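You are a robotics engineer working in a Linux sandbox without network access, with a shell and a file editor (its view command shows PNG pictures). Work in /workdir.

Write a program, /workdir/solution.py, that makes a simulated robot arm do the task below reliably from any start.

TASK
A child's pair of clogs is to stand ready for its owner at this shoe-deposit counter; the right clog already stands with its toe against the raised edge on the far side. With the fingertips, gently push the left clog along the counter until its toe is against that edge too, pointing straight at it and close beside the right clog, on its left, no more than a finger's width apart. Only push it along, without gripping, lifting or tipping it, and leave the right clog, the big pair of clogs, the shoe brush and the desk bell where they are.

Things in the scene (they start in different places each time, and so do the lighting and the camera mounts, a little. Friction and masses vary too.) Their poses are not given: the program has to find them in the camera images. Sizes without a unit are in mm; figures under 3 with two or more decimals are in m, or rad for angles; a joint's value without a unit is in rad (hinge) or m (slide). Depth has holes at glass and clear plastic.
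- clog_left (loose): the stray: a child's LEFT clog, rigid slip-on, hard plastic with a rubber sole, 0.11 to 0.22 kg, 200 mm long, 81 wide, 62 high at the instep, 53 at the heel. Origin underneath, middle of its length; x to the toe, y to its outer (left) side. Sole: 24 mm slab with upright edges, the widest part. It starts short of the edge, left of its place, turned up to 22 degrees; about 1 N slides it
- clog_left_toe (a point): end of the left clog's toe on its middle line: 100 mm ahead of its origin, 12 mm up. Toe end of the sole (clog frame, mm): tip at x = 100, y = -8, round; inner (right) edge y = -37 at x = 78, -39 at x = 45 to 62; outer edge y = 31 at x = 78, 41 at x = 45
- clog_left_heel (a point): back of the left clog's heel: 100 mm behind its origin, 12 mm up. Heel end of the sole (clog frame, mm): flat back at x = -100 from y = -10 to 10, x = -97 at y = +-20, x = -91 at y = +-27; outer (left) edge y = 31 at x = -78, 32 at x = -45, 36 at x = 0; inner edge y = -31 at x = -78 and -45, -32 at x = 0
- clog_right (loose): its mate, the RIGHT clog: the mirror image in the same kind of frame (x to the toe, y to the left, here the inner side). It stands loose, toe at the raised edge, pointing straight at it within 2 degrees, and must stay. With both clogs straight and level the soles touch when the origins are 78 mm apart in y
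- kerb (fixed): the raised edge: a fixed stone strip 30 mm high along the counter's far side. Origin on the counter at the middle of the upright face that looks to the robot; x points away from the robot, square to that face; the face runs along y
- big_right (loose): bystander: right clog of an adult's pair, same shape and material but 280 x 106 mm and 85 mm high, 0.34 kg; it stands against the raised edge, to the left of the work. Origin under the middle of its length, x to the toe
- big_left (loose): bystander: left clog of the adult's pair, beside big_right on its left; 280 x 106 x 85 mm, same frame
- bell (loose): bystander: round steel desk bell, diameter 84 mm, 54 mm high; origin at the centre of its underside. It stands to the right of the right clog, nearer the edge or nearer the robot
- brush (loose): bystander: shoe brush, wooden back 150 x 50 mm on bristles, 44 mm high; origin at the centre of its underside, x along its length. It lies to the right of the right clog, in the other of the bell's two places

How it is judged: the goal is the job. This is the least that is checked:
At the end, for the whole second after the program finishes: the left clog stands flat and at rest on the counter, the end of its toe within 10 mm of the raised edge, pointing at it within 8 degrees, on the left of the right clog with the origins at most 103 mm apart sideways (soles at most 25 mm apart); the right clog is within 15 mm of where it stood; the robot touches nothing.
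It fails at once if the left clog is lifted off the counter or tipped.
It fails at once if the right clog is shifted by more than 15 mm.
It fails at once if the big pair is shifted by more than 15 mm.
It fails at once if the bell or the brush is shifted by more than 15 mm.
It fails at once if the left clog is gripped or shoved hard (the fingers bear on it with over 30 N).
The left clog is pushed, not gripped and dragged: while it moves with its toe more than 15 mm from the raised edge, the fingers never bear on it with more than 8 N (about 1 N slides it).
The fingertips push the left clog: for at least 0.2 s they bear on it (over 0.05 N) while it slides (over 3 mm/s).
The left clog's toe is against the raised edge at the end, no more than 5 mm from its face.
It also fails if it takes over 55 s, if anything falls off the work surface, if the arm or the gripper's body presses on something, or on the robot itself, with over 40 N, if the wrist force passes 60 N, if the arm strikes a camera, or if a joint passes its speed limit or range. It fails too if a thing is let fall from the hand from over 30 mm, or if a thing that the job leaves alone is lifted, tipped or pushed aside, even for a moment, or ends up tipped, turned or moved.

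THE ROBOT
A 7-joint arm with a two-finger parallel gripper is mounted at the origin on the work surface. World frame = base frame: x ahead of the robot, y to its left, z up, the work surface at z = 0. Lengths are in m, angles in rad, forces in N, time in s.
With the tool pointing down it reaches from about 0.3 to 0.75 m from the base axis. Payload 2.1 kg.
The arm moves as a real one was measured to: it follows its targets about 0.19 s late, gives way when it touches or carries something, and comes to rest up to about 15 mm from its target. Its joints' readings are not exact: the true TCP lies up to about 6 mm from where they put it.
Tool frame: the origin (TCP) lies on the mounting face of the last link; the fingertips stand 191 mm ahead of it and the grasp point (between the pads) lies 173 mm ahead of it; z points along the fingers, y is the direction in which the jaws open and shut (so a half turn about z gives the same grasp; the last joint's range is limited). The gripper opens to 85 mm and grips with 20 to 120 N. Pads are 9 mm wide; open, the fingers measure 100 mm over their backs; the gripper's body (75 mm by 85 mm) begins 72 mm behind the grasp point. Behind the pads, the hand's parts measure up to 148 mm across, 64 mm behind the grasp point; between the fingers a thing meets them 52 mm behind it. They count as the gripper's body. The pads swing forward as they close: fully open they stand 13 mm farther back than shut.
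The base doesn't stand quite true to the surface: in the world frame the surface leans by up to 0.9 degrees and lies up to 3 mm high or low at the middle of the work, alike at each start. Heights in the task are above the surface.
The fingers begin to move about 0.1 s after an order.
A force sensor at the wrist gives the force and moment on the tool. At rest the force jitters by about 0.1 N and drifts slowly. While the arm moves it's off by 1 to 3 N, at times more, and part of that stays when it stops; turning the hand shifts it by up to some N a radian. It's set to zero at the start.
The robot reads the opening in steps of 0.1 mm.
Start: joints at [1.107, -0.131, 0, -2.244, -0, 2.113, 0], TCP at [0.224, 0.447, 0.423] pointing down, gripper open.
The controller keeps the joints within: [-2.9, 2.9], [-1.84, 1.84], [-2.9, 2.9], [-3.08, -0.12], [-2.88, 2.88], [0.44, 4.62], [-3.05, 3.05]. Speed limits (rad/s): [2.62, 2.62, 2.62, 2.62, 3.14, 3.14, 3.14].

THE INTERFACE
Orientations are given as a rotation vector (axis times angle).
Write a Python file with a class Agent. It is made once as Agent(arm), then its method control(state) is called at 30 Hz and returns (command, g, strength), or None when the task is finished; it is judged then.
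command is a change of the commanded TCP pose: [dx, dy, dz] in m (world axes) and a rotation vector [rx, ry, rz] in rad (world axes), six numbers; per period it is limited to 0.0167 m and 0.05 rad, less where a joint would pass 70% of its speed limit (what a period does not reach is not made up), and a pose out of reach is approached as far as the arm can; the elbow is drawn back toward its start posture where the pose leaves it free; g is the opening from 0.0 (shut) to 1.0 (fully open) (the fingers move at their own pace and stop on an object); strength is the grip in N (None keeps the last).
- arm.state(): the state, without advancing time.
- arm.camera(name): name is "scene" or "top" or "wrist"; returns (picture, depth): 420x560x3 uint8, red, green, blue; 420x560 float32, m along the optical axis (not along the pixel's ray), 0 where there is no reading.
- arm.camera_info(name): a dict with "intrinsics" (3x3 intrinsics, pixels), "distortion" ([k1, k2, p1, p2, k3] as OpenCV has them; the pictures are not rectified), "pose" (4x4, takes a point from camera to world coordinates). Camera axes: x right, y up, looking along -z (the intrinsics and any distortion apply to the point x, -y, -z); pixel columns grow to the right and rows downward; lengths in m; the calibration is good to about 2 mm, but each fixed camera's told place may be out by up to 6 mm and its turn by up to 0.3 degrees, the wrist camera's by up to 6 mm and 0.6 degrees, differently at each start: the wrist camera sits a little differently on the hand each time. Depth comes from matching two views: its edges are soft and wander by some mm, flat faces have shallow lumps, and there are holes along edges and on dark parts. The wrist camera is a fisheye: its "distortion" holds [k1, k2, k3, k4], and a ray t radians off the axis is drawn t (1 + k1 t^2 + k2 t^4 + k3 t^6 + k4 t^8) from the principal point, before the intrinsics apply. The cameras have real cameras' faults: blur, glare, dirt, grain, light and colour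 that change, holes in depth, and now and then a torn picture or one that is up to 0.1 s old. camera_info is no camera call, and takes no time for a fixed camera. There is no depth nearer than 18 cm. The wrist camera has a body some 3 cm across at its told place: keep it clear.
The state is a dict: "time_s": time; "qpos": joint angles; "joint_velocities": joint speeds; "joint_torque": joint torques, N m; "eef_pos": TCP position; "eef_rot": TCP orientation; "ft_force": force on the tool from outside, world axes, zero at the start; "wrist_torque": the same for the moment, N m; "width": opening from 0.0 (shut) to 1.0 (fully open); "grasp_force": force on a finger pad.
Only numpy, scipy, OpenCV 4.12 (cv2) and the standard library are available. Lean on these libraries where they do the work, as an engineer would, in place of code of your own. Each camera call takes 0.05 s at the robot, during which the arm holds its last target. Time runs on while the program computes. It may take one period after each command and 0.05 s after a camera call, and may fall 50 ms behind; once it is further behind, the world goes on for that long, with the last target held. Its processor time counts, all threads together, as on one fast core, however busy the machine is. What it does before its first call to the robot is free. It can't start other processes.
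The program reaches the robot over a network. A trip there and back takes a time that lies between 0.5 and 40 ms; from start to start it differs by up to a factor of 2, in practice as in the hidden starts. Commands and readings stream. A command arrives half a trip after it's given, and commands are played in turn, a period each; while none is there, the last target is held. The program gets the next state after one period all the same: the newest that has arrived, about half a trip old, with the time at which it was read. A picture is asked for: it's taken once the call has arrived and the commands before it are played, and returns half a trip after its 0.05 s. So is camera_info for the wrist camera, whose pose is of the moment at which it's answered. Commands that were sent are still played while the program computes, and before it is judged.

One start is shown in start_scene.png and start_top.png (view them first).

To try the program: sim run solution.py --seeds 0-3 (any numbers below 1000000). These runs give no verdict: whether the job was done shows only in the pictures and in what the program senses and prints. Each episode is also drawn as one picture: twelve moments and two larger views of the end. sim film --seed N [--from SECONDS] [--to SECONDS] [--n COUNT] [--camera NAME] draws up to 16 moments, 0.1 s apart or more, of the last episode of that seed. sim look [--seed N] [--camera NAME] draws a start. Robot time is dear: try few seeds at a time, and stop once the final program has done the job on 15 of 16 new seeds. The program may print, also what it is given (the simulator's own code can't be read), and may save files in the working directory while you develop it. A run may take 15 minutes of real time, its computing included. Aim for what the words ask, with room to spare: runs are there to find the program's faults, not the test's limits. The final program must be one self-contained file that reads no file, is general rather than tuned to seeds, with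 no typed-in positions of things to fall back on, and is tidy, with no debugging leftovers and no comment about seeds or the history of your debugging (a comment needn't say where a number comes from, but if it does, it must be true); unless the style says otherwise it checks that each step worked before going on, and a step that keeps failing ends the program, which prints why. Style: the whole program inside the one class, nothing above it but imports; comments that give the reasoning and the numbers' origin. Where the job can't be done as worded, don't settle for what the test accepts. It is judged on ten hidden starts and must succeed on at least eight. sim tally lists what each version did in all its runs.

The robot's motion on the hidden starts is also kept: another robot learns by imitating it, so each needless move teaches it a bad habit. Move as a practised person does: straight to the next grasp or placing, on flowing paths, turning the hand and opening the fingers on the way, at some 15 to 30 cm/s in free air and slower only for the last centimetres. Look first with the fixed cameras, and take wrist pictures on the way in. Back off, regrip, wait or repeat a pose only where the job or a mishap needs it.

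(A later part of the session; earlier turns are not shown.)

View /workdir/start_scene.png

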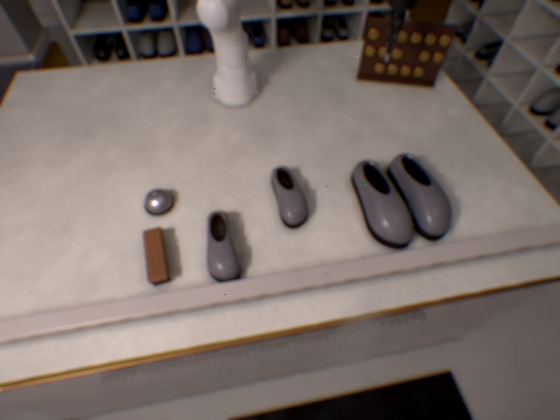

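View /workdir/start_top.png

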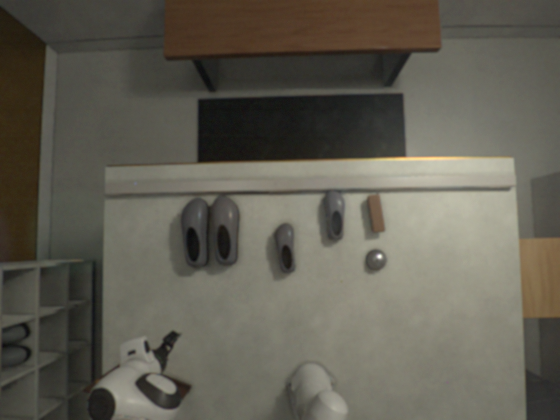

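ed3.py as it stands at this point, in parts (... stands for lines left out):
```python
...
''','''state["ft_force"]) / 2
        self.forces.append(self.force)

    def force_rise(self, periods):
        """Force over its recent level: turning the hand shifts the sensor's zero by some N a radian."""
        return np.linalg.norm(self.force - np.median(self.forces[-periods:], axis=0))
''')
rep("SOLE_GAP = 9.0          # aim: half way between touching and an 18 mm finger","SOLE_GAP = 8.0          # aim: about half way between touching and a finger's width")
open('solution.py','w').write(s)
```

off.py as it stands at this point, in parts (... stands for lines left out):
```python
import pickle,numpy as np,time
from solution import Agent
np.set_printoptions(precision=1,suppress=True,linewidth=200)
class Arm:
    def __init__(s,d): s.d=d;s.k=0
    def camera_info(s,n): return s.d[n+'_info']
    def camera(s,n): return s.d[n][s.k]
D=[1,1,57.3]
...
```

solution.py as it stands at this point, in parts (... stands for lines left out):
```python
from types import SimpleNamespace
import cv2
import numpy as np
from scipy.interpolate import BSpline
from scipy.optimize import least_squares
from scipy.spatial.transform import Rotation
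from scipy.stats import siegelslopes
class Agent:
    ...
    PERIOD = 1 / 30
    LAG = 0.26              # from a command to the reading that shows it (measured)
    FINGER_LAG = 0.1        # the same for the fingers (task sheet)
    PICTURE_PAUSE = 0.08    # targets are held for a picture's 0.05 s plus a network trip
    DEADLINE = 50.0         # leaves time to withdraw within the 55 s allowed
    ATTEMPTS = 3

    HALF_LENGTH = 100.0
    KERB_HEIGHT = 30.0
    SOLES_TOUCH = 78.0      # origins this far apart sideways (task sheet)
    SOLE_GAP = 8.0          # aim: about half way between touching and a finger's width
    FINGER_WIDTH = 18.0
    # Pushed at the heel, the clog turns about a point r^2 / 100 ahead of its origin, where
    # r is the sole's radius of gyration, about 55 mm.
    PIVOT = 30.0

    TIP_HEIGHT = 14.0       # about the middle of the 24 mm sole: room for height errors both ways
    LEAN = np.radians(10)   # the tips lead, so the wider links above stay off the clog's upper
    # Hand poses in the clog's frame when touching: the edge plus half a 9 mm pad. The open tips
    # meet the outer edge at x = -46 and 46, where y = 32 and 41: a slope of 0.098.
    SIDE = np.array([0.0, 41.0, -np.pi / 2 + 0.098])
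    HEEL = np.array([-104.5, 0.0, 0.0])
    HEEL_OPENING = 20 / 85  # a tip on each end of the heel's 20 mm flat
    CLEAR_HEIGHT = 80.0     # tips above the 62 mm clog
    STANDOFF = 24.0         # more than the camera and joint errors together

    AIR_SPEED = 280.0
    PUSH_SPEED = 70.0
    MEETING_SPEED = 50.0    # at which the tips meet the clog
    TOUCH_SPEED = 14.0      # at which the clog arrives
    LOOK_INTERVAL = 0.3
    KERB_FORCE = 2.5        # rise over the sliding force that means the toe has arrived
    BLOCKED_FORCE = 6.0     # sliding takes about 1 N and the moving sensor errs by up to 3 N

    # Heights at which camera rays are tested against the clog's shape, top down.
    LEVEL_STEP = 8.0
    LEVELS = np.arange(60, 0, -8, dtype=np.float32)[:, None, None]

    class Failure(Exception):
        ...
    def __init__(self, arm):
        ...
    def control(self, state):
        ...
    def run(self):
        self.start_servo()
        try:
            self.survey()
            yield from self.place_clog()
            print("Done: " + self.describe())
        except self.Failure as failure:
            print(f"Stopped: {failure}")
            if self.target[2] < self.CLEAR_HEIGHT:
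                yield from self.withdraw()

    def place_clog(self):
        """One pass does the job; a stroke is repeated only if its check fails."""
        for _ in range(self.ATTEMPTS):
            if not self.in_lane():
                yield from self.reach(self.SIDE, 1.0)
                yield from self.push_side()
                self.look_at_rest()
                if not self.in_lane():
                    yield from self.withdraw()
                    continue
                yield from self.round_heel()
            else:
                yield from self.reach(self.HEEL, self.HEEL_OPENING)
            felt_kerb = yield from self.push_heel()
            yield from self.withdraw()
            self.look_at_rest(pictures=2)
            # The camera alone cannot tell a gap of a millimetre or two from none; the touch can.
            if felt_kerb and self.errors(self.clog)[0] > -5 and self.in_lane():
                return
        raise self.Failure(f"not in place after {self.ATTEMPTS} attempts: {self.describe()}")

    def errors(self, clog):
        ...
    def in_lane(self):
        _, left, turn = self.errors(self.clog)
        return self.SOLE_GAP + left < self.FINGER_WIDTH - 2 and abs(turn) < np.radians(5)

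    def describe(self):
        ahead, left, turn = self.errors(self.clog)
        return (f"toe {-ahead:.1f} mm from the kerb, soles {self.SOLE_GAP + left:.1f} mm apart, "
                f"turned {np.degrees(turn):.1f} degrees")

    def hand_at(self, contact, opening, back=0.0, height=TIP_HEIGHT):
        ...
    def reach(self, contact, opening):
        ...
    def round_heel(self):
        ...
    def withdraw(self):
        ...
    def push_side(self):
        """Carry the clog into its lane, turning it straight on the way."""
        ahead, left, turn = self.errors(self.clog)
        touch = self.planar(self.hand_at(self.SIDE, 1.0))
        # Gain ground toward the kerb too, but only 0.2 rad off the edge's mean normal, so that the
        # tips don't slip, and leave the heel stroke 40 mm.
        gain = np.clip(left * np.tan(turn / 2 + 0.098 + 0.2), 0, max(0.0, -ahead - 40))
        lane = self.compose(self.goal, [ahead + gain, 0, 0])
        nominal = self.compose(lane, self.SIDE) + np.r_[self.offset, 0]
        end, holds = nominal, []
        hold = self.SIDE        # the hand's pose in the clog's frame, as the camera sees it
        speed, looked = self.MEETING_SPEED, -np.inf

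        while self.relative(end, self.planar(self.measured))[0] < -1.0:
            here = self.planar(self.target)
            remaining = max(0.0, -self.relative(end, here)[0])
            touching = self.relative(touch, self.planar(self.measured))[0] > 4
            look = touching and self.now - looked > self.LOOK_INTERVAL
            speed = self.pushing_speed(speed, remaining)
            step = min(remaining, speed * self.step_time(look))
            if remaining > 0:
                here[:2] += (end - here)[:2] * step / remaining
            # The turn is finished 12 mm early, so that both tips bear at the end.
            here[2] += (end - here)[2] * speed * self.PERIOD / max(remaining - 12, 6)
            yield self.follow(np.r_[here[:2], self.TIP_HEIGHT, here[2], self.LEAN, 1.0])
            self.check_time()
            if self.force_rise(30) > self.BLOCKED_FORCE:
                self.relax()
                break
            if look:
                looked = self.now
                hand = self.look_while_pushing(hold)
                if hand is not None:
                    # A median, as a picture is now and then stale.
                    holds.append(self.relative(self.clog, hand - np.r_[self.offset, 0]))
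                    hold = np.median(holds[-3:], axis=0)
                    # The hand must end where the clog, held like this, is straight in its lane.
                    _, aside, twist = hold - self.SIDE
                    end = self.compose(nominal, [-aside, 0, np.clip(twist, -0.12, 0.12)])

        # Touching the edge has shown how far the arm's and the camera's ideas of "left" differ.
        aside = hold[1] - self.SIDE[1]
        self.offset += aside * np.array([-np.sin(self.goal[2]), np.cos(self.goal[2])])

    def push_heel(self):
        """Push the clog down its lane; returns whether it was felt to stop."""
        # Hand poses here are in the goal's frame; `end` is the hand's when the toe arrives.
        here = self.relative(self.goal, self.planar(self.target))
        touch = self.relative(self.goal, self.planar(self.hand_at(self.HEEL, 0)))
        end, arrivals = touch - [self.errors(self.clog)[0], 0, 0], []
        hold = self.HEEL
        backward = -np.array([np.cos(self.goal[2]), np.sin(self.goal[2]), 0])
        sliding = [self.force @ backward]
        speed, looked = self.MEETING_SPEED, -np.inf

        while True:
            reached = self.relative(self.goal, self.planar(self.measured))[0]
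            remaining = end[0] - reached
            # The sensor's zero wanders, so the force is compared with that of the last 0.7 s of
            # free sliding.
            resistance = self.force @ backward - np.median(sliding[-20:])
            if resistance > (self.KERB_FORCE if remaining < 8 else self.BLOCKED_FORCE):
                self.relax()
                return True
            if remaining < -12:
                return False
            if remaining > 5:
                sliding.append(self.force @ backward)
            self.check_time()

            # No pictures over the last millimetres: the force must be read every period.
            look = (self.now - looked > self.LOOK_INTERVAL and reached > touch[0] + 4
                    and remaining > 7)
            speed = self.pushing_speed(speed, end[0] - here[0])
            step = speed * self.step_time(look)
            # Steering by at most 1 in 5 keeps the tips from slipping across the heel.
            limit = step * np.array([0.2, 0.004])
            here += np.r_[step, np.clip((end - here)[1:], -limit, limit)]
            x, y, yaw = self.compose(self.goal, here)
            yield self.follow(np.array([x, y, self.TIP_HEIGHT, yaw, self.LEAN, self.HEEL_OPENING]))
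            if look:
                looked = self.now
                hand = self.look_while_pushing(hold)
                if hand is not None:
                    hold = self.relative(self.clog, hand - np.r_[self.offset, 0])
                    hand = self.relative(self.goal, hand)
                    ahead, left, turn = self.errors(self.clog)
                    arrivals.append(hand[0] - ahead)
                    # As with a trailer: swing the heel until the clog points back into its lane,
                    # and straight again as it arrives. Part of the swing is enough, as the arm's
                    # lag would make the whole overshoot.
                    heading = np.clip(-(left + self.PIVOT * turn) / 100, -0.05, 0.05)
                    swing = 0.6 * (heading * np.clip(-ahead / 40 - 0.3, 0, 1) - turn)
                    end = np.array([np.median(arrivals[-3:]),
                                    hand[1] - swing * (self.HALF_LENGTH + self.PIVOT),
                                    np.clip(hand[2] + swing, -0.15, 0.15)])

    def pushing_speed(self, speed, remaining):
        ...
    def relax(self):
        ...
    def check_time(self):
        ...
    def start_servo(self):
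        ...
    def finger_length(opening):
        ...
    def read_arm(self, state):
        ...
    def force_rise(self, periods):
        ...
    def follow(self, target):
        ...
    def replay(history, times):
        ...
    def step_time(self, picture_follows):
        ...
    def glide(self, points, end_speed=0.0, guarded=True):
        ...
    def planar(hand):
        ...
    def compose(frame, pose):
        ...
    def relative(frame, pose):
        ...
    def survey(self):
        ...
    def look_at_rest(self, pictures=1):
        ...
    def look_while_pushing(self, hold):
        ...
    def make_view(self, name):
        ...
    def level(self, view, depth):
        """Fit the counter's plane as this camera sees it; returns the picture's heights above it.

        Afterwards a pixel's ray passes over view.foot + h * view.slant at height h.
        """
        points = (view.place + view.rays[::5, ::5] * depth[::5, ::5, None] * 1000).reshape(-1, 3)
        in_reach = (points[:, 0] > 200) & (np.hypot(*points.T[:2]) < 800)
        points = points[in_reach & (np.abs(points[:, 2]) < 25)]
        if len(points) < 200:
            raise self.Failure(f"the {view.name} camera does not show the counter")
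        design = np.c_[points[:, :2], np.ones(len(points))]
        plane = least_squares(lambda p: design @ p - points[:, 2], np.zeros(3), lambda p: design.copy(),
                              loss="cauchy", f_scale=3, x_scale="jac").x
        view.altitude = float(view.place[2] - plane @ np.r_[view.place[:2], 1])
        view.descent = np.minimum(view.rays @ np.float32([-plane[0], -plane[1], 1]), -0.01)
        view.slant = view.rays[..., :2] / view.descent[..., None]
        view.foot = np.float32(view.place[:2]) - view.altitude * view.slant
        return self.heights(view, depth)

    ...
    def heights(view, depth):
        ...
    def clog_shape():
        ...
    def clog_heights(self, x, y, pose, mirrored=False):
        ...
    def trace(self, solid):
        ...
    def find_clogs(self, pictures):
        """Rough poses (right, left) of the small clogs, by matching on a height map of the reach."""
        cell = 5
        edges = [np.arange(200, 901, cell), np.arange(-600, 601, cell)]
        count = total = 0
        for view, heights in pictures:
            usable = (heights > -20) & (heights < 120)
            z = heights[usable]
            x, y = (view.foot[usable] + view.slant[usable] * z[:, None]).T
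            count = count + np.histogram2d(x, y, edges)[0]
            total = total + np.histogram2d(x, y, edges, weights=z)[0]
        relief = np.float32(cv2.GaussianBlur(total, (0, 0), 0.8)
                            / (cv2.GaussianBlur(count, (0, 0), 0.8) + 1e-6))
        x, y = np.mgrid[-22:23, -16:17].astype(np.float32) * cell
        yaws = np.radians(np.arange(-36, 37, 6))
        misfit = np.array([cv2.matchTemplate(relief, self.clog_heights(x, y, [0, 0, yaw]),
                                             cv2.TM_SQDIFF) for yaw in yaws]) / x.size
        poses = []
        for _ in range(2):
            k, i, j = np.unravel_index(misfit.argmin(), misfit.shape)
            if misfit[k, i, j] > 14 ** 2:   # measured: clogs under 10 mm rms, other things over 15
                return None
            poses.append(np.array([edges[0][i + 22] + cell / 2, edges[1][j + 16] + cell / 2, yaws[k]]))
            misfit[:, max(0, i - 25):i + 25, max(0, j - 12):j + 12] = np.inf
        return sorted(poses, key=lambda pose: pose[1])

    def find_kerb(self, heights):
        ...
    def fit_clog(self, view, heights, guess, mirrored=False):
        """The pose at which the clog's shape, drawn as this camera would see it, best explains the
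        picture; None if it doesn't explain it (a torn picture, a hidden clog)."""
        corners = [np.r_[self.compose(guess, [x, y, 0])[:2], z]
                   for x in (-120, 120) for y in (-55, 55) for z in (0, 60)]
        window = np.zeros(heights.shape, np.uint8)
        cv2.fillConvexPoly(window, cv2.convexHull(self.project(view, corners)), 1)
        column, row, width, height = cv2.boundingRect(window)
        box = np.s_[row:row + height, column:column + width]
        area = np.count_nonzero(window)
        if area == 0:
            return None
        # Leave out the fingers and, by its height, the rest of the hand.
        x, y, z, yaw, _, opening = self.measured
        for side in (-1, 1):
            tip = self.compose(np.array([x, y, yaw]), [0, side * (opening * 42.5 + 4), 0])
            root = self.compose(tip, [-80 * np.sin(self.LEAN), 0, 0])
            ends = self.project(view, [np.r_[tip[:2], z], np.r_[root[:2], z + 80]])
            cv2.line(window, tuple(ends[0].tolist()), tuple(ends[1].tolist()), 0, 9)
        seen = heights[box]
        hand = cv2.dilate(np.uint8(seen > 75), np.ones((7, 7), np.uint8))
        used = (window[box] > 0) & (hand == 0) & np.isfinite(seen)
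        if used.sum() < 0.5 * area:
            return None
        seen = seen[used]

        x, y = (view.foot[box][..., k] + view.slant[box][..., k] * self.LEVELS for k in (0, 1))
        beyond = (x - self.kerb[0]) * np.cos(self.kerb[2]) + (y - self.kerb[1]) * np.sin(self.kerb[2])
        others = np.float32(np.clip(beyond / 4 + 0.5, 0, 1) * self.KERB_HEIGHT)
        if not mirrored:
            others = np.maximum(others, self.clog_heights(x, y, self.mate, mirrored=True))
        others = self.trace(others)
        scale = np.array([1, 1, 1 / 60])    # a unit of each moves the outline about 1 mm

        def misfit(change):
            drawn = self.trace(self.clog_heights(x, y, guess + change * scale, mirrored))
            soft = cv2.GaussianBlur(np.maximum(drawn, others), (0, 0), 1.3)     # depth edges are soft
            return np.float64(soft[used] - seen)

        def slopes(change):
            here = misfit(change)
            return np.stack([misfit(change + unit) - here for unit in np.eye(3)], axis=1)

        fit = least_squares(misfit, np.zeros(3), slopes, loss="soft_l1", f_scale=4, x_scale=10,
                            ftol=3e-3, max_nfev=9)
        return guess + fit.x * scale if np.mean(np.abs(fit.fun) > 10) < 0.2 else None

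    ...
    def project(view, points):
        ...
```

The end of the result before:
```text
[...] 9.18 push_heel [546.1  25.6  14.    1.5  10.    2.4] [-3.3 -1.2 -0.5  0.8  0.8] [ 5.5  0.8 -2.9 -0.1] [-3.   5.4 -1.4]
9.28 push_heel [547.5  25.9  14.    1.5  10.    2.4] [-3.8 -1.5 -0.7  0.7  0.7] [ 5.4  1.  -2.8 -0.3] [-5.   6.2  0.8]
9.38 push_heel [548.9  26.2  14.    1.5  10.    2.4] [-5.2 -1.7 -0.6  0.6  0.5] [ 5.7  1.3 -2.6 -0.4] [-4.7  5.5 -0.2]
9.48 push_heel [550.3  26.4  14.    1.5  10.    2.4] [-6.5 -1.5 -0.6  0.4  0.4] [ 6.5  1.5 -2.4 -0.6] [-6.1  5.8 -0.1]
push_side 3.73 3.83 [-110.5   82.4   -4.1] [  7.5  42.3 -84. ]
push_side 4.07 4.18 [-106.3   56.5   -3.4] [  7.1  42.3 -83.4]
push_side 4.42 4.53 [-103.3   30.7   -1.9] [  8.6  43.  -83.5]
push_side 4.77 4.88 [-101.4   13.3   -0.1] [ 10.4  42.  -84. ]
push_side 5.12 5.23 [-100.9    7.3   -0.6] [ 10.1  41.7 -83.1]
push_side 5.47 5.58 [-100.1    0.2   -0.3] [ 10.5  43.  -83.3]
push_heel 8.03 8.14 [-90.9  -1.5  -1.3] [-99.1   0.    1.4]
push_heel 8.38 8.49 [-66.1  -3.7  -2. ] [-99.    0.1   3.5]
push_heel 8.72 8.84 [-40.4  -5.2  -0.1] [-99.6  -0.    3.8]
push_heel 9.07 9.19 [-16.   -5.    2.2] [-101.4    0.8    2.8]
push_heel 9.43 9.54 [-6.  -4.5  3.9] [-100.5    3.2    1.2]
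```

```bash
cd /workdir; cat > ed4.py <<'E'
exec(open('ed.py').read().split('rep("    LAG')[0])
rep("SOLE_GAP = 8.0          # aim: about half way","SOLE_GAP = 9.0          # aim: half way")
between("                    # As with a trailer","                    end = np.array([np.median",'''                    # As with a trailer: swing the heel until the clog points back into its lane,
                    # and straight again 25 mm before it arrives, as the arm follows about that
                    # late. For the same reason the whole swing at once would overshoot.
                    heading = np.clip(-(left + self.PIVOT * turn) / 100, -0.035, 0.035)
                    swing = 0.6 * (heading * np.clip((-ahead - 25) / 40, 0, 1) - turn)
''')
rep('''print("Done: " + self.describe())''','''print(f"Done, the kerb was felt. By the camera: {self.describe()}")''')
open('solution.py','w').write(s)
E
python3 ed4.py
cat > fault_tail.py <<'E'
Dev=Agent
class Agent(Dev):
    n=0;m=0
    def push_side(s):
        s.n+=1;g=s.goal.copy()
        if s.n==1: s.goal=g+[0,14,0]      # first side stroke stops short
        yield from super().push_side(); s.goal=g
    def push_heel(s):
        s.m+=1;g=s.goal.copy()
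        if s.m==1: s.goal=g+[-30,0,0]     # first heel stroke stops short
        if s.m==2: s.goal=g+[0,0,.13]     # second leaves it crooked
        r=yield from super().push_heel(); s.goal=g; return r
    ATTEMPTS=4
E
cat solution.py dev_tail.py fault_tail.py > dev.py; sim run dev.py --seeds 9-10
sed -e 's/^            if misfit\[k, i, j\] > 14.*/            print("match %.1f"%misfit[k,i,j]**.5,end=" ")\n            if False:/' -e 's/for _ in range(2):/for _ in range(3):/' -e 's/return sorted(poses,/return sorted(poses[:2],/' -e 's/^        if used.sum() < 0.5 \* area:/        print("used %.2f"%(used.sum()\/area),end=" ")\n&/' solution.py > tmp_sol.py
sed -e 's/from solution/from tmp_sol/' -e '/^    h=a.heights/,$d' -e 's/range(3)/range(1)/' off.py > off2.py; python3 off2.py | cut -c1-75
```

```text
seed 9: ran (20.3 s, 0.15 s of it while the program computed)
  peaks (forces smoothed over 0.04 s; joint_speed as a share of its limit): {'wrist_N': 5.32, 'joint_speed': 0.55}
  printed:
    start [-72.   58.4  12.9] mate [ -4.1 -87.    1. ] goal [657.7  -1.1   0. ]
    reach 0.1-2.9 None [-72.   58.4  12.9] offset [5.  0.4]
    push_side 2.9-5.5 None [-61.4  15.6  -1. ] offset [ 5.  -2.7]
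    withdraw 5.5-6.4 None [-61.1  15.1  -0.7] offset [ 5.  -2.7]
    start [-61.1  15.1  -0.7] mate [ -4.1 -87.    1. ] goal [657.7  -1.1   0. ]
    reach 6.4-7.7 None [-61.1  15.1  -0.7] offset [ 5.  -2.7]
    push_side 7.7-9.1 None [-57.7   4.1  -0.8] offset [ 5.  -3.6]
    round_heel 9.1-10.9 None [-57.   -0.8  -1. ] offset [ 5.  -3.6]
    push_heel 10.9-13.5 False [-41.6  -4.   -1.2] offset [ 5.  -3.6]
    withdraw 13.5-14.4 None [-41.6  -4.   -1.2] offset [ 5.  -3.6]
    start [-13.6  -4.7  -1.5] mate [ -4.1 -87.    1. ] goal [657.7  -1.1   0. ]
    reach 14.4-15.8 None [-13.6  -4.7  -1.5] offset [ 5.  -3.6]
    push_heel 15.8-17.6 True [-4.8 -5.6 -2.3] offset [ 5.  -3.6]
    withdraw 17.6-18.4 None [-4.8 -5.6 -2.3] offset [ 5.  -3.6]
    Done, the kerb was felt. By the camera: toe -0.3 mm from the kerb, soles 2.9 mm apart, turned -2.5 degrees
    tip z min 11.0 push z [13.3 22. ] [13.1 25.9]
    mate moved [1.1 0.3 0.6] bad pics 0
    max rise {'reach': 4.0, 'push_side': 1.6, 'round_heel': 1.6}
    data/run_658_-1.pkl
seed 10: ran (20.32 s, 0.08 s of it while the program computed)
  peaks (forces smoothed over 0.04 s; joint_speed as a share of its limit): {'wrist_N': 5.7, 'joint_speed': 0.59}
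  printed:
    start [-79.5  80.5  23.8] mate [ -6.6 -87.    0.1] goal [666.8 -41.    0. ]
    reach 0.1-2.8 None [-79.5  80.5  23.8] offset [-1.6 -0.9]
    push_side 2.8-5.1 None [-53.2  17.   -0.5] offset [-1.6 -4.8]
    withdraw 5.1-6.1 None [-51.4  14.   -0.6] offset [-1.6 -4.8]
    start [-51.4  14.   -0.6] mate [ -6.6 -87.    0.1] goal [666.8 -41.    0. ]
    reach 6.1-7.4 None [-51.4  14.   -0.6] offset [-1.6 -4.8]
    push_side 7.4-8.9 None [-49.5   3.5   0.1] offset [-1.6 -5.9]
    round_heel 8.9-10.7 None [-48.7  -0.2   0.3] offset [-1.6 -5.9]
    push_heel 10.7-13.3 False [-39.3  -1.8  -0.4] offset [-1.6 -5.9]
    withdraw 13.3-14.2 None [-39.3  -1.8  -0.4] offset [-1.6 -5.9]
    start [-15.2  -4.7  -1.7] mate [ -6.6 -87.    0.1] goal [666.8 -41.    0. ]
    reach 14.2-15.7 None [-15.2  -4.7  -1.7] offset [-1.6 -5.9]
    push_heel 15.7-17.5 True [-6.9 -5.7 -2.6] offset [-1.6 -5.9]
    withdraw 17.5-18.4 None [-6.9 -5.7 -2.6] offset [-1.6 -5.9]
    Done, the kerb was felt. By the camera: toe 2.2 mm from the kerb, soles 3.1 mm apart, turned -2.3 degrees
    tip z min 11.2 push z [13.4 23.6] [12.4 27.6]
    mate moved [ 0.8 -0.3  0.8] bad pics 0
    max rise {'reach': 5.0, 'push_side': 1.9, 'round_heel': 2.6}
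    data/run_667_-41.pkl
seed 9 drawn, picture: /workdir/pics/film_19_9.png
seed 10 drawn, picture: /workdir/pics/film_19_10.png
2 run
init 0.35
match 6.7 match 8.7 match 16.2 used 0.98 used 0.99 used 0.98 0 [509.6  51.9
init 0.41
match 6.7 match 8.5 match 15.5 used 0.97 used 0.98 used 0.99 1 [569.4 103.9
init 0.53
match 6.4 match 9.6 match 15.4 used 0.96 used 0.97 used 0.99 2 [516.4 -36.4
init 0.46
match 7.0 match 9.5 match 15.7 used 0.97 used 0.97 used 0.97 3 [544.2  -1.3
init 0.47
match 6.8 match 9.2 match 15.7 used 0.99 used 0.98 used 0.99 4 [533.8 -84.1
init 0.46
match 7.1 match 8.7 match 15.9 used 0.98 used 0.97 used 0.99 5 [532.6  79.2
```

```bash
cd /workdir; cat > ed5.py <<'E'
exec(open('ed.py').read().split('rep("    LAG')[0])
rep("SOLE_GAP = 9.0          # aim: half way","SOLE_GAP = 10.0         # aim: about half way")
rep("        while self.relative(end, self.planar(self.measured))[0] < -1.0:","        # The arm runs on for a millimetre or two after the stroke ends.\n        while self.relative(end, self.planar(self.measured))[0] < -1.5:")
rep("self.FINGER_WIDTH - 2 and","self.FINGER_WIDTH - 1 and")
rep('''            # The camera alone cannot tell a gap of a millimetre or two from none; the touch can.
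''','''            # The camera shows a touching toe 0 to 3 mm short (measured), so it takes the touch too.
''')
rep("    CLEAR_HEIGHT = 80.0     # tips above the 62 mm clog\n","    CLEAR_HEIGHT = 80.0     # tips above the 62 mm clog\n")
rep("    AIR_SPEED = 280.0\n    PUSH_SPEED = 70.0\n","    AIR_SPEED = 280.0\n    PUSH_SPEED = 70.0       # slow enough that the clog never coasts\n")
rep("    LOOK_INTERVAL = 0.3\n","    LOOK_INTERVAL = 0.3     # a picture every 25 mm or less of pushing\n")
rep('''            # tips don't slip''' if False else "        ahead, left, turn = self.errors(self.clog)\n        touch = self.planar","        ahead, left, turn = self.errors(self.clog)\n        touch = self.planar")
rep('''        plane = least_squares(lambda p: design @ p - points[:, 2], np.zeros(3), lambda p: design.copy(),
                              loss="cauchy", f_scale=3, x_scale="jac").x''','''        plane = least_squares(lambda p: design @ p - points[:, 2], np.zeros(3),
                              loss="cauchy", f_scale=3, x_scale="jac").x''')
rep('''        return guess + fit.x * scale if''','''        # Over 10 mm off is well beyond the depth noise; good fits leave a few percent of such pixels.
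        return guess + fit.x * scale if''')
open('solution.py','w').write(s)
E
python3 ed5.py; sed -n 1,345p solution.py; sim run solution.py --seeds 100-107
```

```text
from types import SimpleNamespace

import cv2
import numpy as np
from scipy.interpolate import BSpline
from scipy.optimize import least_squares
from scipy.spatial.transform import Rotation
from scipy.stats import siegelslopes


class Agent:
    """Pushes the stray left clog beside its mate in two strokes.

    1. Both fingertips, wide open, on the sole's outer edge: two contacts either side of the
       centre of friction make the clog follow the hand, so one stroke turns it straight and
       brings it into its lane.
    2. Both fingertips, nearly shut, on the flat of the heel: along the lane until the toe is
       felt to meet the kerb.

    The scene camera looks from beyond the kerb, so the hand never hides the clog from it. It
    steers both strokes by where the clog is relative to its mate, which cancels the errors of
    the camera's mount and of the joint readings.

    Units are mm, rad, s and N. A clog pose is (x, y, yaw). A hand pose is (x, y, z, yaw, lean,
    opening) of the point between the fingertips; yaw is the direction in which it pushes.
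    """

    PERIOD = 1 / 30
    LAG = 0.26              # from a command to the reading that shows it (measured)
    FINGER_LAG = 0.1        # the same for the fingers (task sheet)
    PICTURE_PAUSE = 0.08    # targets are held for a picture's 0.05 s plus a network trip
    DEADLINE = 50.0         # leaves time to withdraw within the 55 s allowed
    ATTEMPTS = 3

    HALF_LENGTH = 100.0
    KERB_HEIGHT = 30.0
    SOLES_TOUCH = 78.0      # origins this far apart sideways (task sheet)
    SOLE_GAP = 10.0         # aim: about half way between touching and a finger's width
    FINGER_WIDTH = 18.0
    # Pushed at the heel, the clog turns about a point r^2 / 100 ahead of its origin, where
    # r is the sole's radius of gyration, about 55 mm.
    PIVOT = 30.0

    TIP_HEIGHT = 14.0       # about the middle of the 24 mm sole: room for height errors both ways
    LEAN = np.radians(10)   # the tips lead, so the wider links above stay off the clog's upper
    # Hand poses in the clog's frame when touching: the edge plus half a 9 mm pad. The open tips
    # meet the outer edge at x = -46 and 46, where y = 32 and 41: a slope of 0.098.
    SIDE = np.array([0.0, 41.0, -np.pi / 2 + 0.098])
    HEEL = np.array([-104.5, 0.0, 0.0])
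    HEEL_OPENING = 20 / 85  # a tip on each end of the heel's 20 mm flat
    CLEAR_HEIGHT = 80.0     # tips above the 62 mm clog
    STANDOFF = 24.0         # more than the camera and joint errors together

    AIR_SPEED = 280.0
    PUSH_SPEED = 70.0       # slow enough that the clog never coasts
    MEETING_SPEED = 50.0    # at which the tips meet the clog
    TOUCH_SPEED = 14.0      # at which the clog arrives
    LOOK_INTERVAL = 0.3     # a picture every 25 mm or less of pushing
    KERB_FORCE = 2.5        # rise over the sliding force that means the toe has arrived
    BLOCKED_FORCE = 6.0     # sliding takes about 1 N and the moving sensor errs by up to 3 N

    # Heights at which camera rays are tested against the clog's shape, top down.
    LEVEL_STEP = 8.0
    LEVELS = np.arange(60, 0, -8, dtype=np.float32)[:, None, None]

    class Failure(Exception):
        """A step that cannot be made to work."""

    def __init__(self, arm):
        cv2.setNumThreads(1)    # processor time counts over all threads
        self.arm = arm
        self.shape = self.clog_shape()
        self.top = self.make_view("top")
        self.scene = self.make_view("scene")
        self.program = self.run()

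    def control(self, state):
        self.state = state
        return next(self.program, None)

    # ------------------------------------------------------------------ the job

    def run(self):
        self.start_servo()
        try:
            self.survey()
            yield from self.place_clog()
            print(f"Done, the kerb was felt. By the camera: {self.describe()}")
        except self.Failure as failure:
            print(f"Stopped: {failure}")
            if self.target[2] < self.CLEAR_HEIGHT:
                yield from self.withdraw()

    def place_clog(self):
        """One pass does the job; a stroke is repeated only if its check fails."""
        for _ in range(self.ATTEMPTS):
            if not self.in_lane():
                yield from self.reach(self.SIDE, 1.0)
                yield from self.push_side()
                self.look_at_rest()
                if not self.in_lane():
                    yield from self.withdraw()
                    continue
                yield from self.round_heel()
            else:
                yield from self.reach(self.HEEL, self.HEEL_OPENING)
            felt_kerb = yield from self.push_heel()
            yield from self.withdraw()
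            self.look_at_rest(pictures=2)
            # The camera shows a touching toe 0 to 3 mm short (measured), so it takes the touch too.
            if felt_kerb and self.errors(self.clog)[0] > -5 and self.in_lane():
                return
        raise self.Failure(f"not in place after {self.ATTEMPTS} attempts: {self.describe()}")

    def errors(self, clog):
        """How far a clog pose is ahead of, left of and turned from the goal."""
        return self.relative(self.goal, clog)

    def in_lane(self):
        _, left, turn = self.errors(self.clog)
        return self.SOLE_GAP + left < self.FINGER_WIDTH - 1 and abs(turn) < np.radians(5)

    def describe(self):
        ahead, left, turn = self.errors(self.clog)
        return (f"toe {-ahead:.1f} mm from the kerb, soles {self.SOLE_GAP + left:.1f} mm apart, "
                f"turned {np.degrees(turn):.1f} degrees")

    def hand_at(self, contact, opening, back=0.0, height=TIP_HEIGHT):
        """The hand pose `back` mm short of a contact pose given in the clog's frame."""
        x, y, yaw = self.compose(self.compose(self.clog, contact), [-back, 0, 0])
        return np.array([x + self.offset[0], y + self.offset[1], height, yaw, self.LEAN, opening])

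    def reach(self, contact, opening):
        """Arc over the clogs (85 mm at most) and swing in low, already moving toward the sole."""
        above = self.hand_at(contact, opening, self.STANDOFF + 20, 170.0)
        midway = (self.target + above) / 2
        midway[2] = max(self.target[2], above[2])
        yield from self.glide([midway, above,
                               self.hand_at(contact, opening, self.STANDOFF + 16),
                               self.hand_at(contact, opening, self.STANDOFF - 4)],
                              end_speed=self.MEETING_SPEED)

    def round_heel(self):
        """Sweep from the outer edge round to the heel, turning and closing on the way."""
        # Control points in the clog's frame that keep the tips some 20 mm off its outline, and a
        # little higher while the closing pads swing down.
        corners = [([-8, 72, -1.45], 1.0, 24.0), ([-90, 80, -0.95], 0.5, 22.0),
                   ([-145, 42, -0.35], self.HEEL_OPENING, self.TIP_HEIGHT)]
        points = [self.hand_at(pose, opening, height=z) for pose, opening, z in corners]
        points += [self.hand_at(self.HEEL, self.HEEL_OPENING, self.STANDOFF + back)
                   for back in (22, 6, -4)]
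        yield from self.glide(points, end_speed=self.MEETING_SPEED)

    def withdraw(self):
        """Back off the sole first and then rise, so that the tips cannot drag it up."""
        yaw = self.target[3]
        back = np.array([-np.cos(yaw), -np.sin(yaw), 0, 0, 0, 0])
        up = np.array([0, 0, 1, 0, 0, 0])
        rise = (self.CLEAR_HEIGHT - self.target[2]) * up
        yield from self.glide([self.target + 28 * back, self.target + 35 * back + rise],
                              guarded=False)

    def push_side(self):
        """Carry the clog into its lane, turning it straight on the way."""
        ahead, left, turn = self.errors(self.clog)
        touch = self.planar(self.hand_at(self.SIDE, 1.0))
        # Gain ground toward the kerb too, but only 0.2 rad off the edge's mean normal, so that the
        # tips don't slip, and leave the heel stroke 40 mm.
        gain = np.clip(left * np.tan(turn / 2 + 0.098 + 0.2), 0, max(0.0, -ahead - 40))
        lane = self.compose(self.goal, [ahead + gain, 0, 0])
        nominal = self.compose(lane, self.SIDE) + np.r_[self.offset, 0]
        end, holds = nominal, []
        hold = self.SIDE        # the hand's pose in the clog's frame, as the camera sees it
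        speed, looked = self.MEETING_SPEED, -np.inf

        # The arm runs on for a millimetre or two after the stroke ends.
        while self.relative(end, self.planar(self.measured))[0] < -1.5:
            here = self.planar(self.target)
            remaining = max(0.0, -self.relative(end, here)[0])
            touching = self.relative(touch, self.planar(self.measured))[0] > 4
            look = touching and self.now - looked > self.LOOK_INTERVAL
            speed = self.pushing_speed(speed, remaining)
            step = min(remaining, speed * self.step_time(look))
            if remaining > 0:
                here[:2] += (end - here)[:2] * step / remaining
            # The turn is finished 12 mm early, so that both tips bear at the end.
            here[2] += (end - here)[2] * speed * self.PERIOD / max(remaining - 12, 6)
            yield self.follow(np.r_[here[:2], self.TIP_HEIGHT, here[2], self.LEAN, 1.0])
            self.check_time()
            if self.force_rise(30) > self.BLOCKED_FORCE:
                self.relax()
                break
            if look:
                looked = self.now
                hand = self.look_while_pushing(hold)
                if hand is not None:
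                    # A median, as a picture is now and then stale.
                    holds.append(self.relative(self.clog, hand - np.r_[self.offset, 0]))
                    hold = np.median(holds[-3:], axis=0)
                    # The hand must end where the clog, held like this, is straight in its lane.
                    _, aside, twist = hold - self.SIDE
                    end = self.compose(nominal, [-aside, 0, np.clip(twist, -0.12, 0.12)])

        # Touching the edge has shown how far the arm's and the camera's ideas of "left" differ.
        aside = hold[1] - self.SIDE[1]
        self.offset += aside * np.array([-np.sin(self.goal[2]), np.cos(self.goal[2])])

    def push_heel(self):
        """Push the clog down its lane; returns whether it was felt to stop."""
        # Hand poses here are in the goal's frame; `end` is the hand's when the toe arrives.
        here = self.relative(self.goal, self.planar(self.target))
        touch = self.relative(self.goal, self.planar(self.hand_at(self.HEEL, 0)))
        end, arrivals = touch - [self.errors(self.clog)[0], 0, 0], []
        hold = self.HEEL
        backward = -np.array([np.cos(self.goal[2]), np.sin(self.goal[2]), 0])
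        sliding = [self.force @ backward]
        speed, looked = self.MEETING_SPEED, -np.inf

        while True:
            reached = self.relative(self.goal, self.planar(self.measured))[0]
            remaining = end[0] - reached
            # The sensor's zero wanders, so the force is compared with that of the last 0.7 s of
            # free sliding.
            resistance = self.force @ backward - np.median(sliding[-20:])
            if resistance > (self.KERB_FORCE if remaining < 8 else self.BLOCKED_FORCE):
                self.relax()
                return True
            if remaining < -12:
                return False
            if remaining > 5:
                sliding.append(self.force @ backward)
            self.check_time()

            # No pictures over the last millimetres: the force must be read every period.
            look = (self.now - looked > self.LOOK_INTERVAL and reached > touch[0] + 4
                    and remaining > 7)
            speed = self.pushing_speed(speed, end[0] - here[0])
            step = speed * self.step_time(look)
            # Steering by at most 1 in 5 keeps the tips from slipping across the heel.
            limit = step * np.array([0.2, 0.004])
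            here += np.r_[step, np.clip((end - here)[1:], -limit, limit)]
            x, y, yaw = self.compose(self.goal, here)
            yield self.follow(np.array([x, y, self.TIP_HEIGHT, yaw, self.LEAN, self.HEEL_OPENING]))
            if look:
                looked = self.now
                hand = self.look_while_pushing(hold)
                if hand is not None:
                    hold = self.relative(self.clog, hand - np.r_[self.offset, 0])
                    hand = self.relative(self.goal, hand)
                    ahead, left, turn = self.errors(self.clog)
                    arrivals.append(hand[0] - ahead)
                    # As with a trailer: swing the heel until the clog points back into its lane,
                    # and straight again 25 mm before it arrives, as the arm follows about that
                    # late. For the same reason the whole swing at once would overshoot.
                    heading = np.clip(-(left + self.PIVOT * turn) / 100, -0.035, 0.035)
                    swing = 0.6 * (heading * np.clip((-ahead - 25) / 40, 0, 1) - turn)
                    end = np.array([np.median(arrivals[-3:]),
                                    hand[1] - swing * (self.HALF_LENGTH + self.PIVOT),
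                                    np.clip(hand[2] + swing, -0.15, 0.15)])

    def pushing_speed(self, speed, remaining):
        """The next period's speed: up gently, and down to a touch over the last 30 mm."""
        return min(speed + 3, np.clip(2.3 * remaining, self.TOUCH_SPEED, self.PUSH_SPEED))

    def relax(self):
        """Drop the target's lead on the arm, or the force would go on rising."""
        self.target = np.r_[self.measured[:2], self.target[2:]]
        self.trim[:2] = 0

    def check_time(self):
        if self.now > self.DEADLINE:
            raise self.Failure("out of time")

    # ------------------------------------------------------------------ motion

    def start_servo(self):
        self.readings, self.targets, self.forces = [], [], []
        self.force = np.zeros(3)
        self.read_arm(self.state)
        self.target = self.measured.copy()
        self.trim = np.zeros(4)
        self.sent = (self.state["eef_pos"] * 1000, Rotation.from_rotvec(self.state["eef_rot"]))
        self.owed = 0.0

    @staticmethod
    def finger_length(opening):
        """191 mm shut and 13 mm less fully open (task sheet); the pads swing on an arc."""
        return 191 - 13 * opening ** 2

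    def read_arm(self, state):
        self.now = state["time_s"]
        rotation = Rotation.from_rotvec(state["eef_rot"])
        tips = state["eef_pos"] * 1000 + rotation.apply([0, 0, self.finger_length(state["width"])])
        yaw, pitch, _ = rotation.as_euler("ZYX")
        self.measured = np.r_[tips, yaw, -pitch, state["width"]]
        self.readings.append(np.r_[self.now, self.measured])
        self.force = (self.force + state["ft_force"]) / 2
        self.forces.append(self.force)

    def force_rise(self, periods):
        """Force over its recent level: turning the hand shifts the sensor's zero by some N a radian."""
        return np.linalg.norm(self.force - np.median(self.forces[-periods:], axis=0))

    def follow(self, target):
        """The command for one period that takes the hand to `target`.

        Joint friction leaves the arm some mm off its targets, so its error against the delayed
        targets is fed back, directly and integrated into a trim. At speed that error mostly shows
        how inexact the delay is, so it is trusted less.
        """
        self.read_arm(self.state)
        self.target = target
        self.targets.append(np.r_[self.now, target])
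        past = self.replay(self.targets, self.now - self.LAG + np.linspace(-0.14, 0.14, 5))
        rate = np.abs(past[-1] - past[0]) / 0.28
        trust = 1 / (1 + np.r_[[np.linalg.norm(rate[:3]) / 90] * 3, rate[3] / 0.3] ** 2)
        error = trust * (past.mean(axis=0) - self.measured)[:4]
        limit = np.array([15, 15, 15, 0.05])    # the arm rests up to 15 mm off (task sheet)
        self.trim = np.clip(self.trim + 3.0 * self.PERIOD * error, -limit, limit)

        x, y, z, yaw = target[:4] + self.trim + np.clip(0.7 * error, -limit, limit)
        lean, opening = target[4:]
        rotation = Rotation.from_euler("ZYX", [yaw, -lean, np.pi])
        position = [x, y, z] - rotation.apply([0, 0, self.finger_length(opening)])
        move = position - self.sent[0]
        turn = (rotation * self.sent[1].inv()).as_rotvec()
        # Stay inside the controller's limits per period, as it would not make up the excess.
        move *= 16.5 / max(16.5, np.linalg.norm(move))
        turn *= 0.0495 / max(0.0495, np.linalg.norm(turn))
        self.sent = (self.sent[0] + move, Rotation.from_rotvec(turn) * self.sent[1])
        # The fingers are quicker than the arm. Hold them back, or the tips would dip as they close.
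        opening = self.replay(self.targets, self.now - self.LAG + self.FINGER_LAG)[5]
        return np.r_[move / 1000, turn], float(np.clip(opening, 0, 1)), 20.0

    @staticmethod
    def replay(history, times):
        """Rows of a time-stamped history, interpolated at the given times."""
        rows = np.array(history[-30:])
        return np.stack([np.interp(times, rows[:, 0], column) for column in rows.T[1:]], axis=-1)

    def step_time(self, picture_follows):
        """Time this period must cover: a picture's pause is made up half before, half after."""
        extra = self.PICTURE_PAUSE / 2 * picture_follows
        duration, self.owed = self.PERIOD + extra + self.owed, extra
        return duration
seed 100: ran (11.16 s, 0.08 s of it while the program computed)
  peaks (forces smoothed over 0.04 s; joint_speed as a share of its limit): {'wrist_N': 5.87, 'joint_speed': 0.49}
  printed:
    Done, the kerb was felt. By the camera: toe 0.4 mm from the kerb, soles 9.3 mm apart, turned -0.4 degrees
seed 101: ran (11.9 s, 0.29 s of it while the program computed)
  peaks (forces smoothed over 0.04 s; joint_speed as a share of its limit): {'wrist_N': 5.25, 'joint_speed': 0.63}
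  printed:
    Done, the kerb was felt. By the camera: toe 2.4 mm from the kerb, soles 8.4 mm apart, turned 0.0 degrees
seed 102: ran (12.38 s, 0.26 s of it while the program computed)
  peaks (forces smoothed over 0.04 s; joint_speed as a share of its limit): {'wrist_N': 4.42, 'joint_speed': 0.65}
  printed:
    Done, the kerb was felt. By the camera: toe 1.9 mm from the kerb, soles 8.5 mm apart, turned 0.9 degrees
seed 103: ran (11.73 s, 0.08 s of it while the program computed)
  peaks (forces smoothed over 0.04 s; joint_speed as a share of its limit): {'wrist_N': 5.44, 'joint_speed': 0.54}
  printed:
    Done, the kerb was felt. By the camera: toe 3.1 mm from the kerb, soles 9.9 mm apart, turned 0.3 degrees
seed 104: ran (12.24 s)
  peaks (forces smoothed over 0.04 s; joint_speed as a share of its limit): {'wrist_N': 5.78, 'joint_speed': 0.66}
  printed:
    Done, the kerb was felt. By the camera: toe 0.8 mm from the kerb, soles 12.1 mm apart, turned -0.1 degrees
seed 105: ran (11.82 s, 0.14 s of it while the program computed)
  peaks (forces smoothed over 0.04 s; joint_speed as a share of its limit): {'wrist_N': 5.74, 'joint_speed': 0.65}
  printed:
    Done, the kerb was felt. By the camera: toe 1.7 mm from the kerb, soles 10.2 mm apart, turned 0.0 degrees
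seed 106: ran (11.65 s, 0.05 s of it while the program computed)
  peaks (forces smoothed over 0.04 s; joint_speed as a share of its limit): {'wrist_N': 5.2, 'joint_speed': 0.54}
  printed:
    Done, the kerb was felt. By the camera: toe 2.0 mm from the kerb, soles 4.6 mm apart, turned 0.6 degrees
seed 107: ran (11.39 s, 0.05 s of it while the program computed)
  peaks (forces smoothed over 0.04 s; joint_speed as a share of its limit): {'wrist_N': 5.17, 'joint_speed': 0.59}
  printed:
    Done, the kerb was felt. By the camera: toe 1.4 mm from the kerb, soles 10.4 mm apart, turned 0.4 degrees
seed 100 drawn, picture: /workdir/pics/film_27_100.png
seed 101 drawn, picture: /workdir/pics/film_27_101.png
seed 102 drawn, picture: /workdir/pics/film_27_102.png
seed 103 drawn, picture: /workdir/pics/film_27_103.png
seed 104 drawn, picture: /workdir/pics/film_27_104.png
seed 105 drawn, picture: /workdir/pics/film_27_105.png
seed 106 drawn, picture: /workdir/pics/film_27_106.png
seed 107 drawn, picture: /workdir/pics/film_27_107.png
8 run
```

```bash
cd /workdir; sim run solution.py --seeds 108-115 | grep -v drawn; python3 - <<'E'
import cv2,glob,numpy as np
T=[]
for s in range(100,116):
    im=cv2.imread(sorted(glob.glob(f'pics/film_*_{s}.png'))[-1])
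    a=cv2.resize(im[830:970,770:1050],(440,220),interpolation=cv2.INTER_CUBIC)
    b=cv2.resize(im[60:170,50:270],(440,220),interpolation=cv2.INTER_CUBIC);c=cv2.resize(im[510:620,950:1170],(440,220),interpolation=cv2.INTER_CUBIC)
    d=cv2.absdiff(b,c)*2
    cv2.putText(a,str(s),(4,16),0,.6,(0,255,255),2);T.append(np.vstack([a,d]))
cv2.imwrite('a.png',np.vstack([np.hstack(T[i:i+4]) for i in range(0,16,4)]))
E
sim tally
```

View /workdir/a.png

```text
seed 108: ran (11.55 s, 0.05 s of it while the program computed)
  peaks (forces smoothed over 0.04 s; joint_speed as a share of its limit): {'wrist_N': 5.19, 'joint_speed': 0.62}
  printed:
    Done, the kerb was felt. By the camera: toe 0.9 mm from the kerb, soles 11.8 mm apart, turned 1.2 degrees
seed 109: ran (11.37 s, 0.11 s of it while the program computed)
  peaks (forces smoothed over 0.04 s; joint_speed as a share of its limit): {'wrist_N': 6.17, 'joint_speed': 0.59}
  printed:
    Done, the kerb was felt. By the camera: toe 2.1 mm from the kerb, soles 6.9 mm apart, turned -0.5 degrees
seed 110: ran (11.52 s, 0.05 s of it while the program computed)
  peaks (forces smoothed over 0.04 s; joint_speed as a share of its limit): {'wrist_N': 6.28, 'joint_speed': 0.64}
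  printed:
    Done, the kerb was felt. By the camera: toe 3.3 mm from the kerb, soles 11.7 mm apart, turned 0.9 degrees
seed 111: ran (11.32 s, 0.05 s of it while the program computed)
  peaks (forces smoothed over 0.04 s; joint_speed as a share of its limit): {'wrist_N': 4.7, 'joint_speed': 0.58}
  printed:
    Done, the kerb was felt. By the camera: toe 1.7 mm from the kerb, soles 8.6 mm apart, turned -0.8 degrees
seed 112: ran (12.02 s)
  peaks (forces smoothed over 0.04 s; joint_speed as a share of its limit): {'wrist_N': 6.06, 'joint_speed': 0.67}
  printed:
    Done, the kerb was felt. By the camera: toe 0.3 mm from the kerb, soles 14.7 mm apart, turned -0.8 degrees
seed 113: ran (11.72 s)
  peaks (forces smoothed over 0.04 s; joint_speed as a share of its limit): {'wrist_N': 5.33, 'joint_speed': 0.69}
  printed:
    Done, the kerb was felt. By the camera: toe 1.5 mm from the kerb, soles 8.5 mm apart, turned 1.2 degrees
seed 114: ran (12.37 s, 0.06 s of it while the program computed)
  peaks (forces smoothed over 0.04 s; joint_speed as a share of its limit): {'wrist_N': 4.88, 'joint_speed': 0.65}
  printed:
    Done, the kerb was felt. By the camera: toe 1.4 mm from the kerb, soles 10.6 mm apart, turned 0.5 degrees
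seed 115: ran (12.05 s)
  peaks (forces smoothed over 0.04 s; joint_speed as a share of its limit): {'wrist_N': 5.11, 'joint_speed': 0.66}
  printed:
    Done, the kerb was felt. By the camera: toe 0.0 mm from the kerb, soles 15.9 mm apart, turned 1.0 degrees
8 run
version 1, grab.py: 6 runs, on seeds 0-5; peak wrist force 0 N, highest fall 0 mm, largest shift of a thing to be left alone 0 mm
version 2, probe.py: 1 runs, on seeds 2; peak wrist force 13 N, highest fall 0 mm, largest shift of a thing to be left alone 0 mm
version 3, dev.py: 1 runs, on seeds 2; peak wrist force 6 N, highest fall 0 mm, largest shift of a thing to be left alone 0 mm
version 4, dev.py: 3 runs, on seeds 3-5; peak wrist force 5 N, highest fall 0 mm, largest shift of a thing to be left alone 0 mm
version 5, dev.py: 2 runs, on seeds 0-1; peak wrist force 5 N, highest fall 0 mm, largest shift of a thing to be left alone 0 mm
version 6, dev.py: 4 runs, on seeds 0,6-8; peak wrist force 6 N, highest fall 0 mm, largest shift of a thing to be left alone 0 mm
version 7, dev.py: 2 runs, on seeds 9-10; peak wrist force 6 N, highest fall 0 mm, largest shift of a thing to be left alone 0 mm
version 8, solution.py as it stands: 16 runs, on seeds 100-115; peak wrist force 6 N, highest fall 0 mm, largest shift of a thing to be left alone 0 mm
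```

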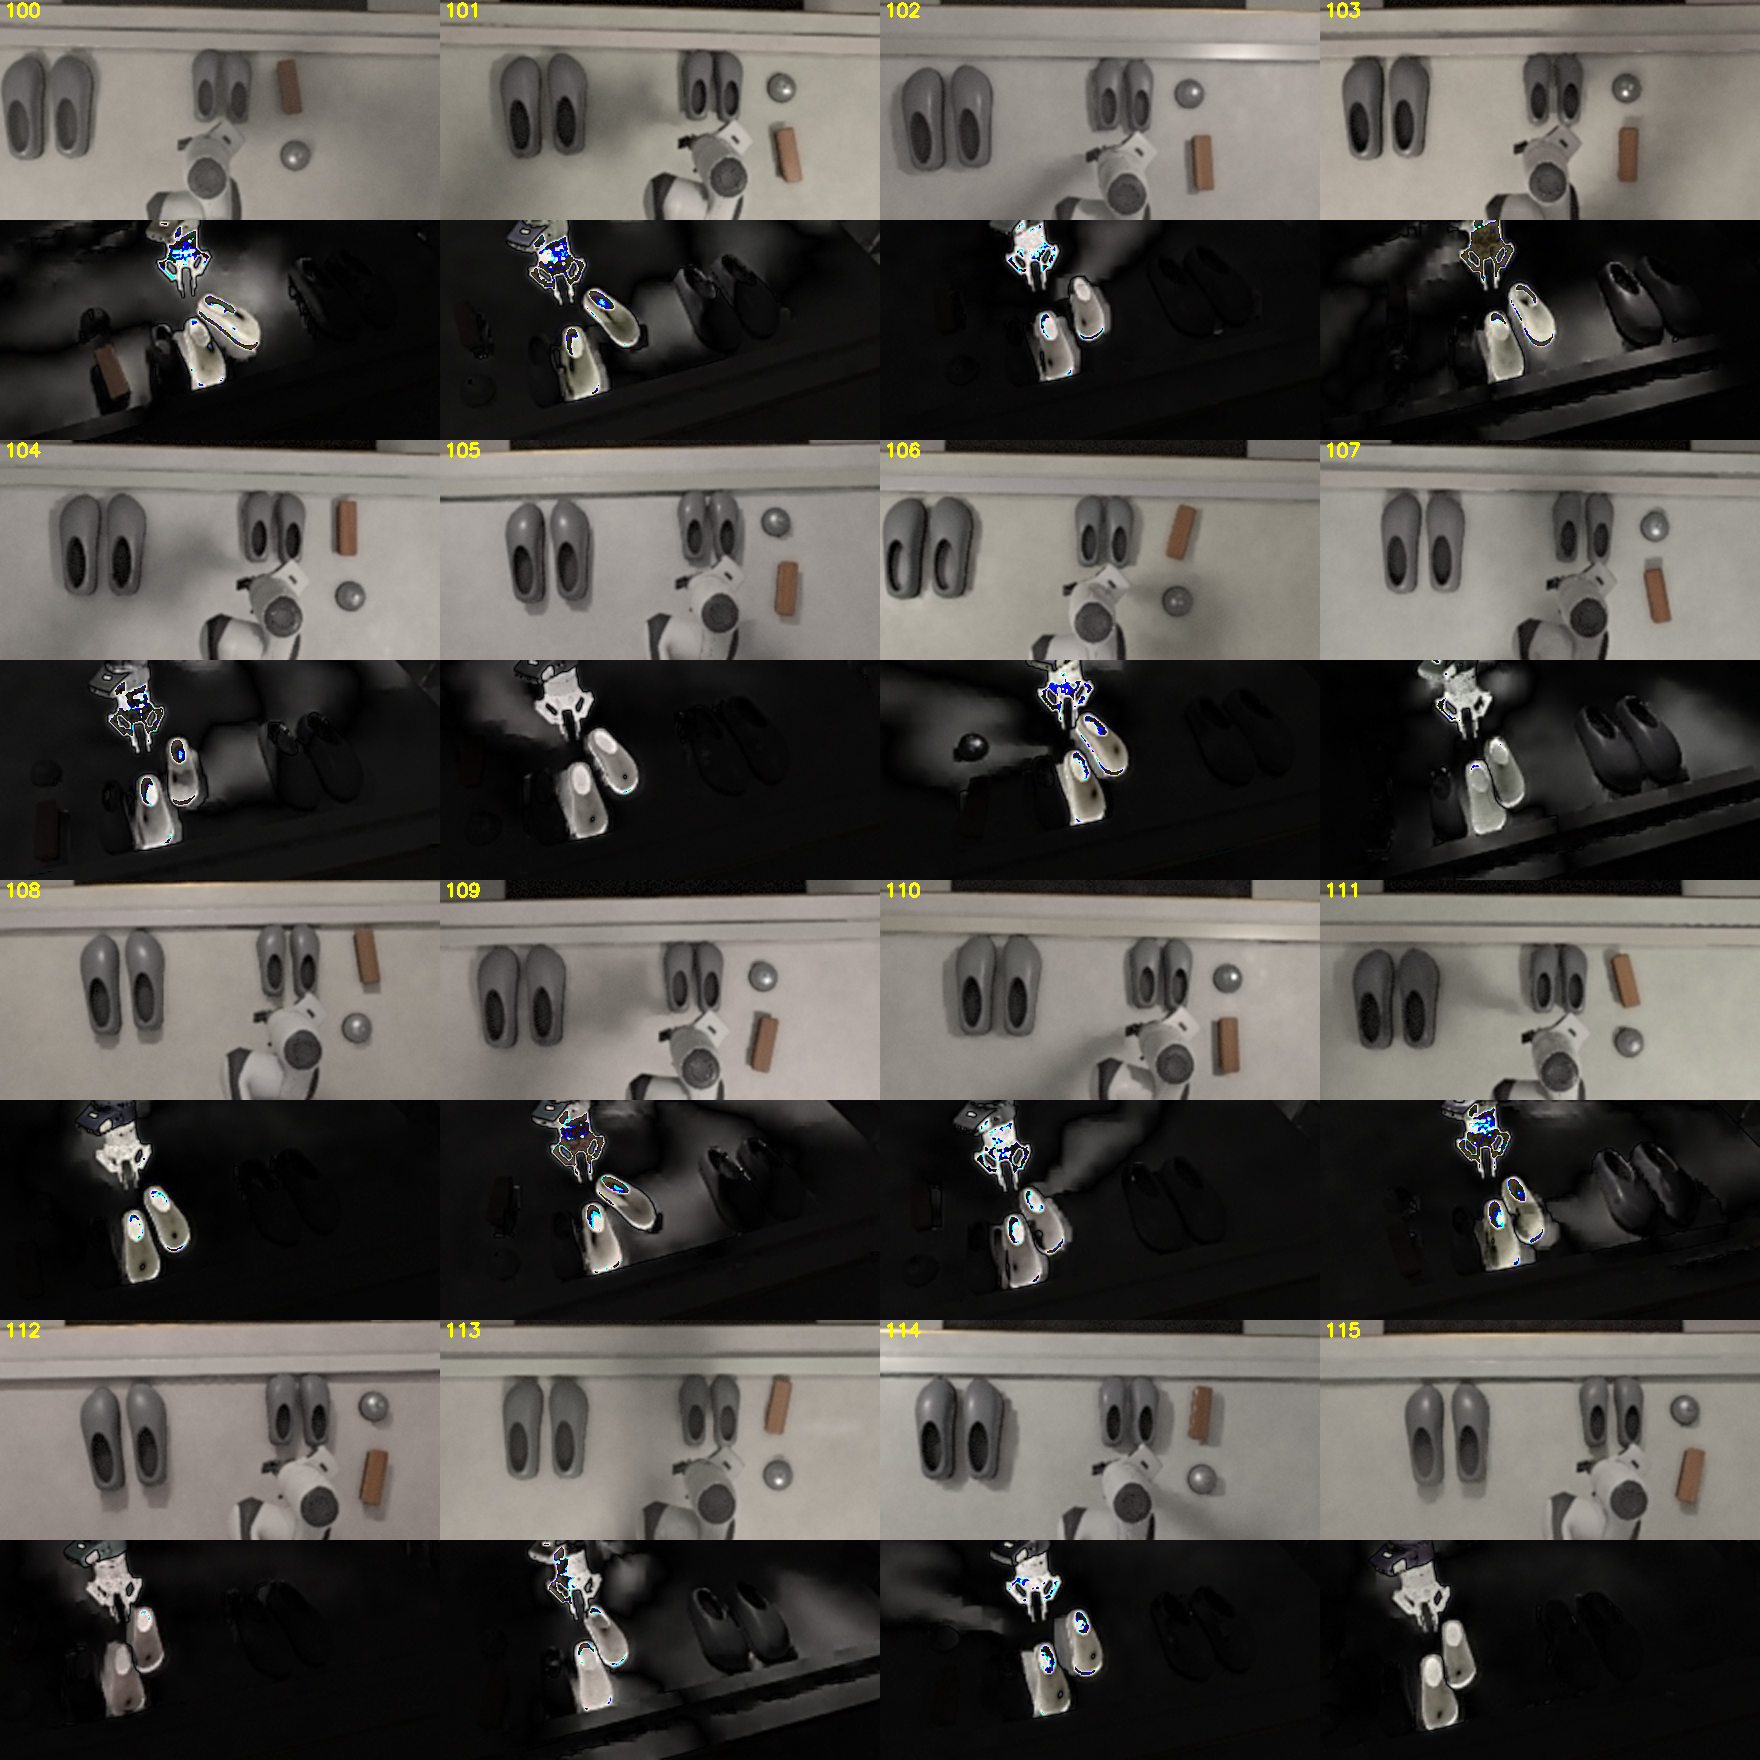

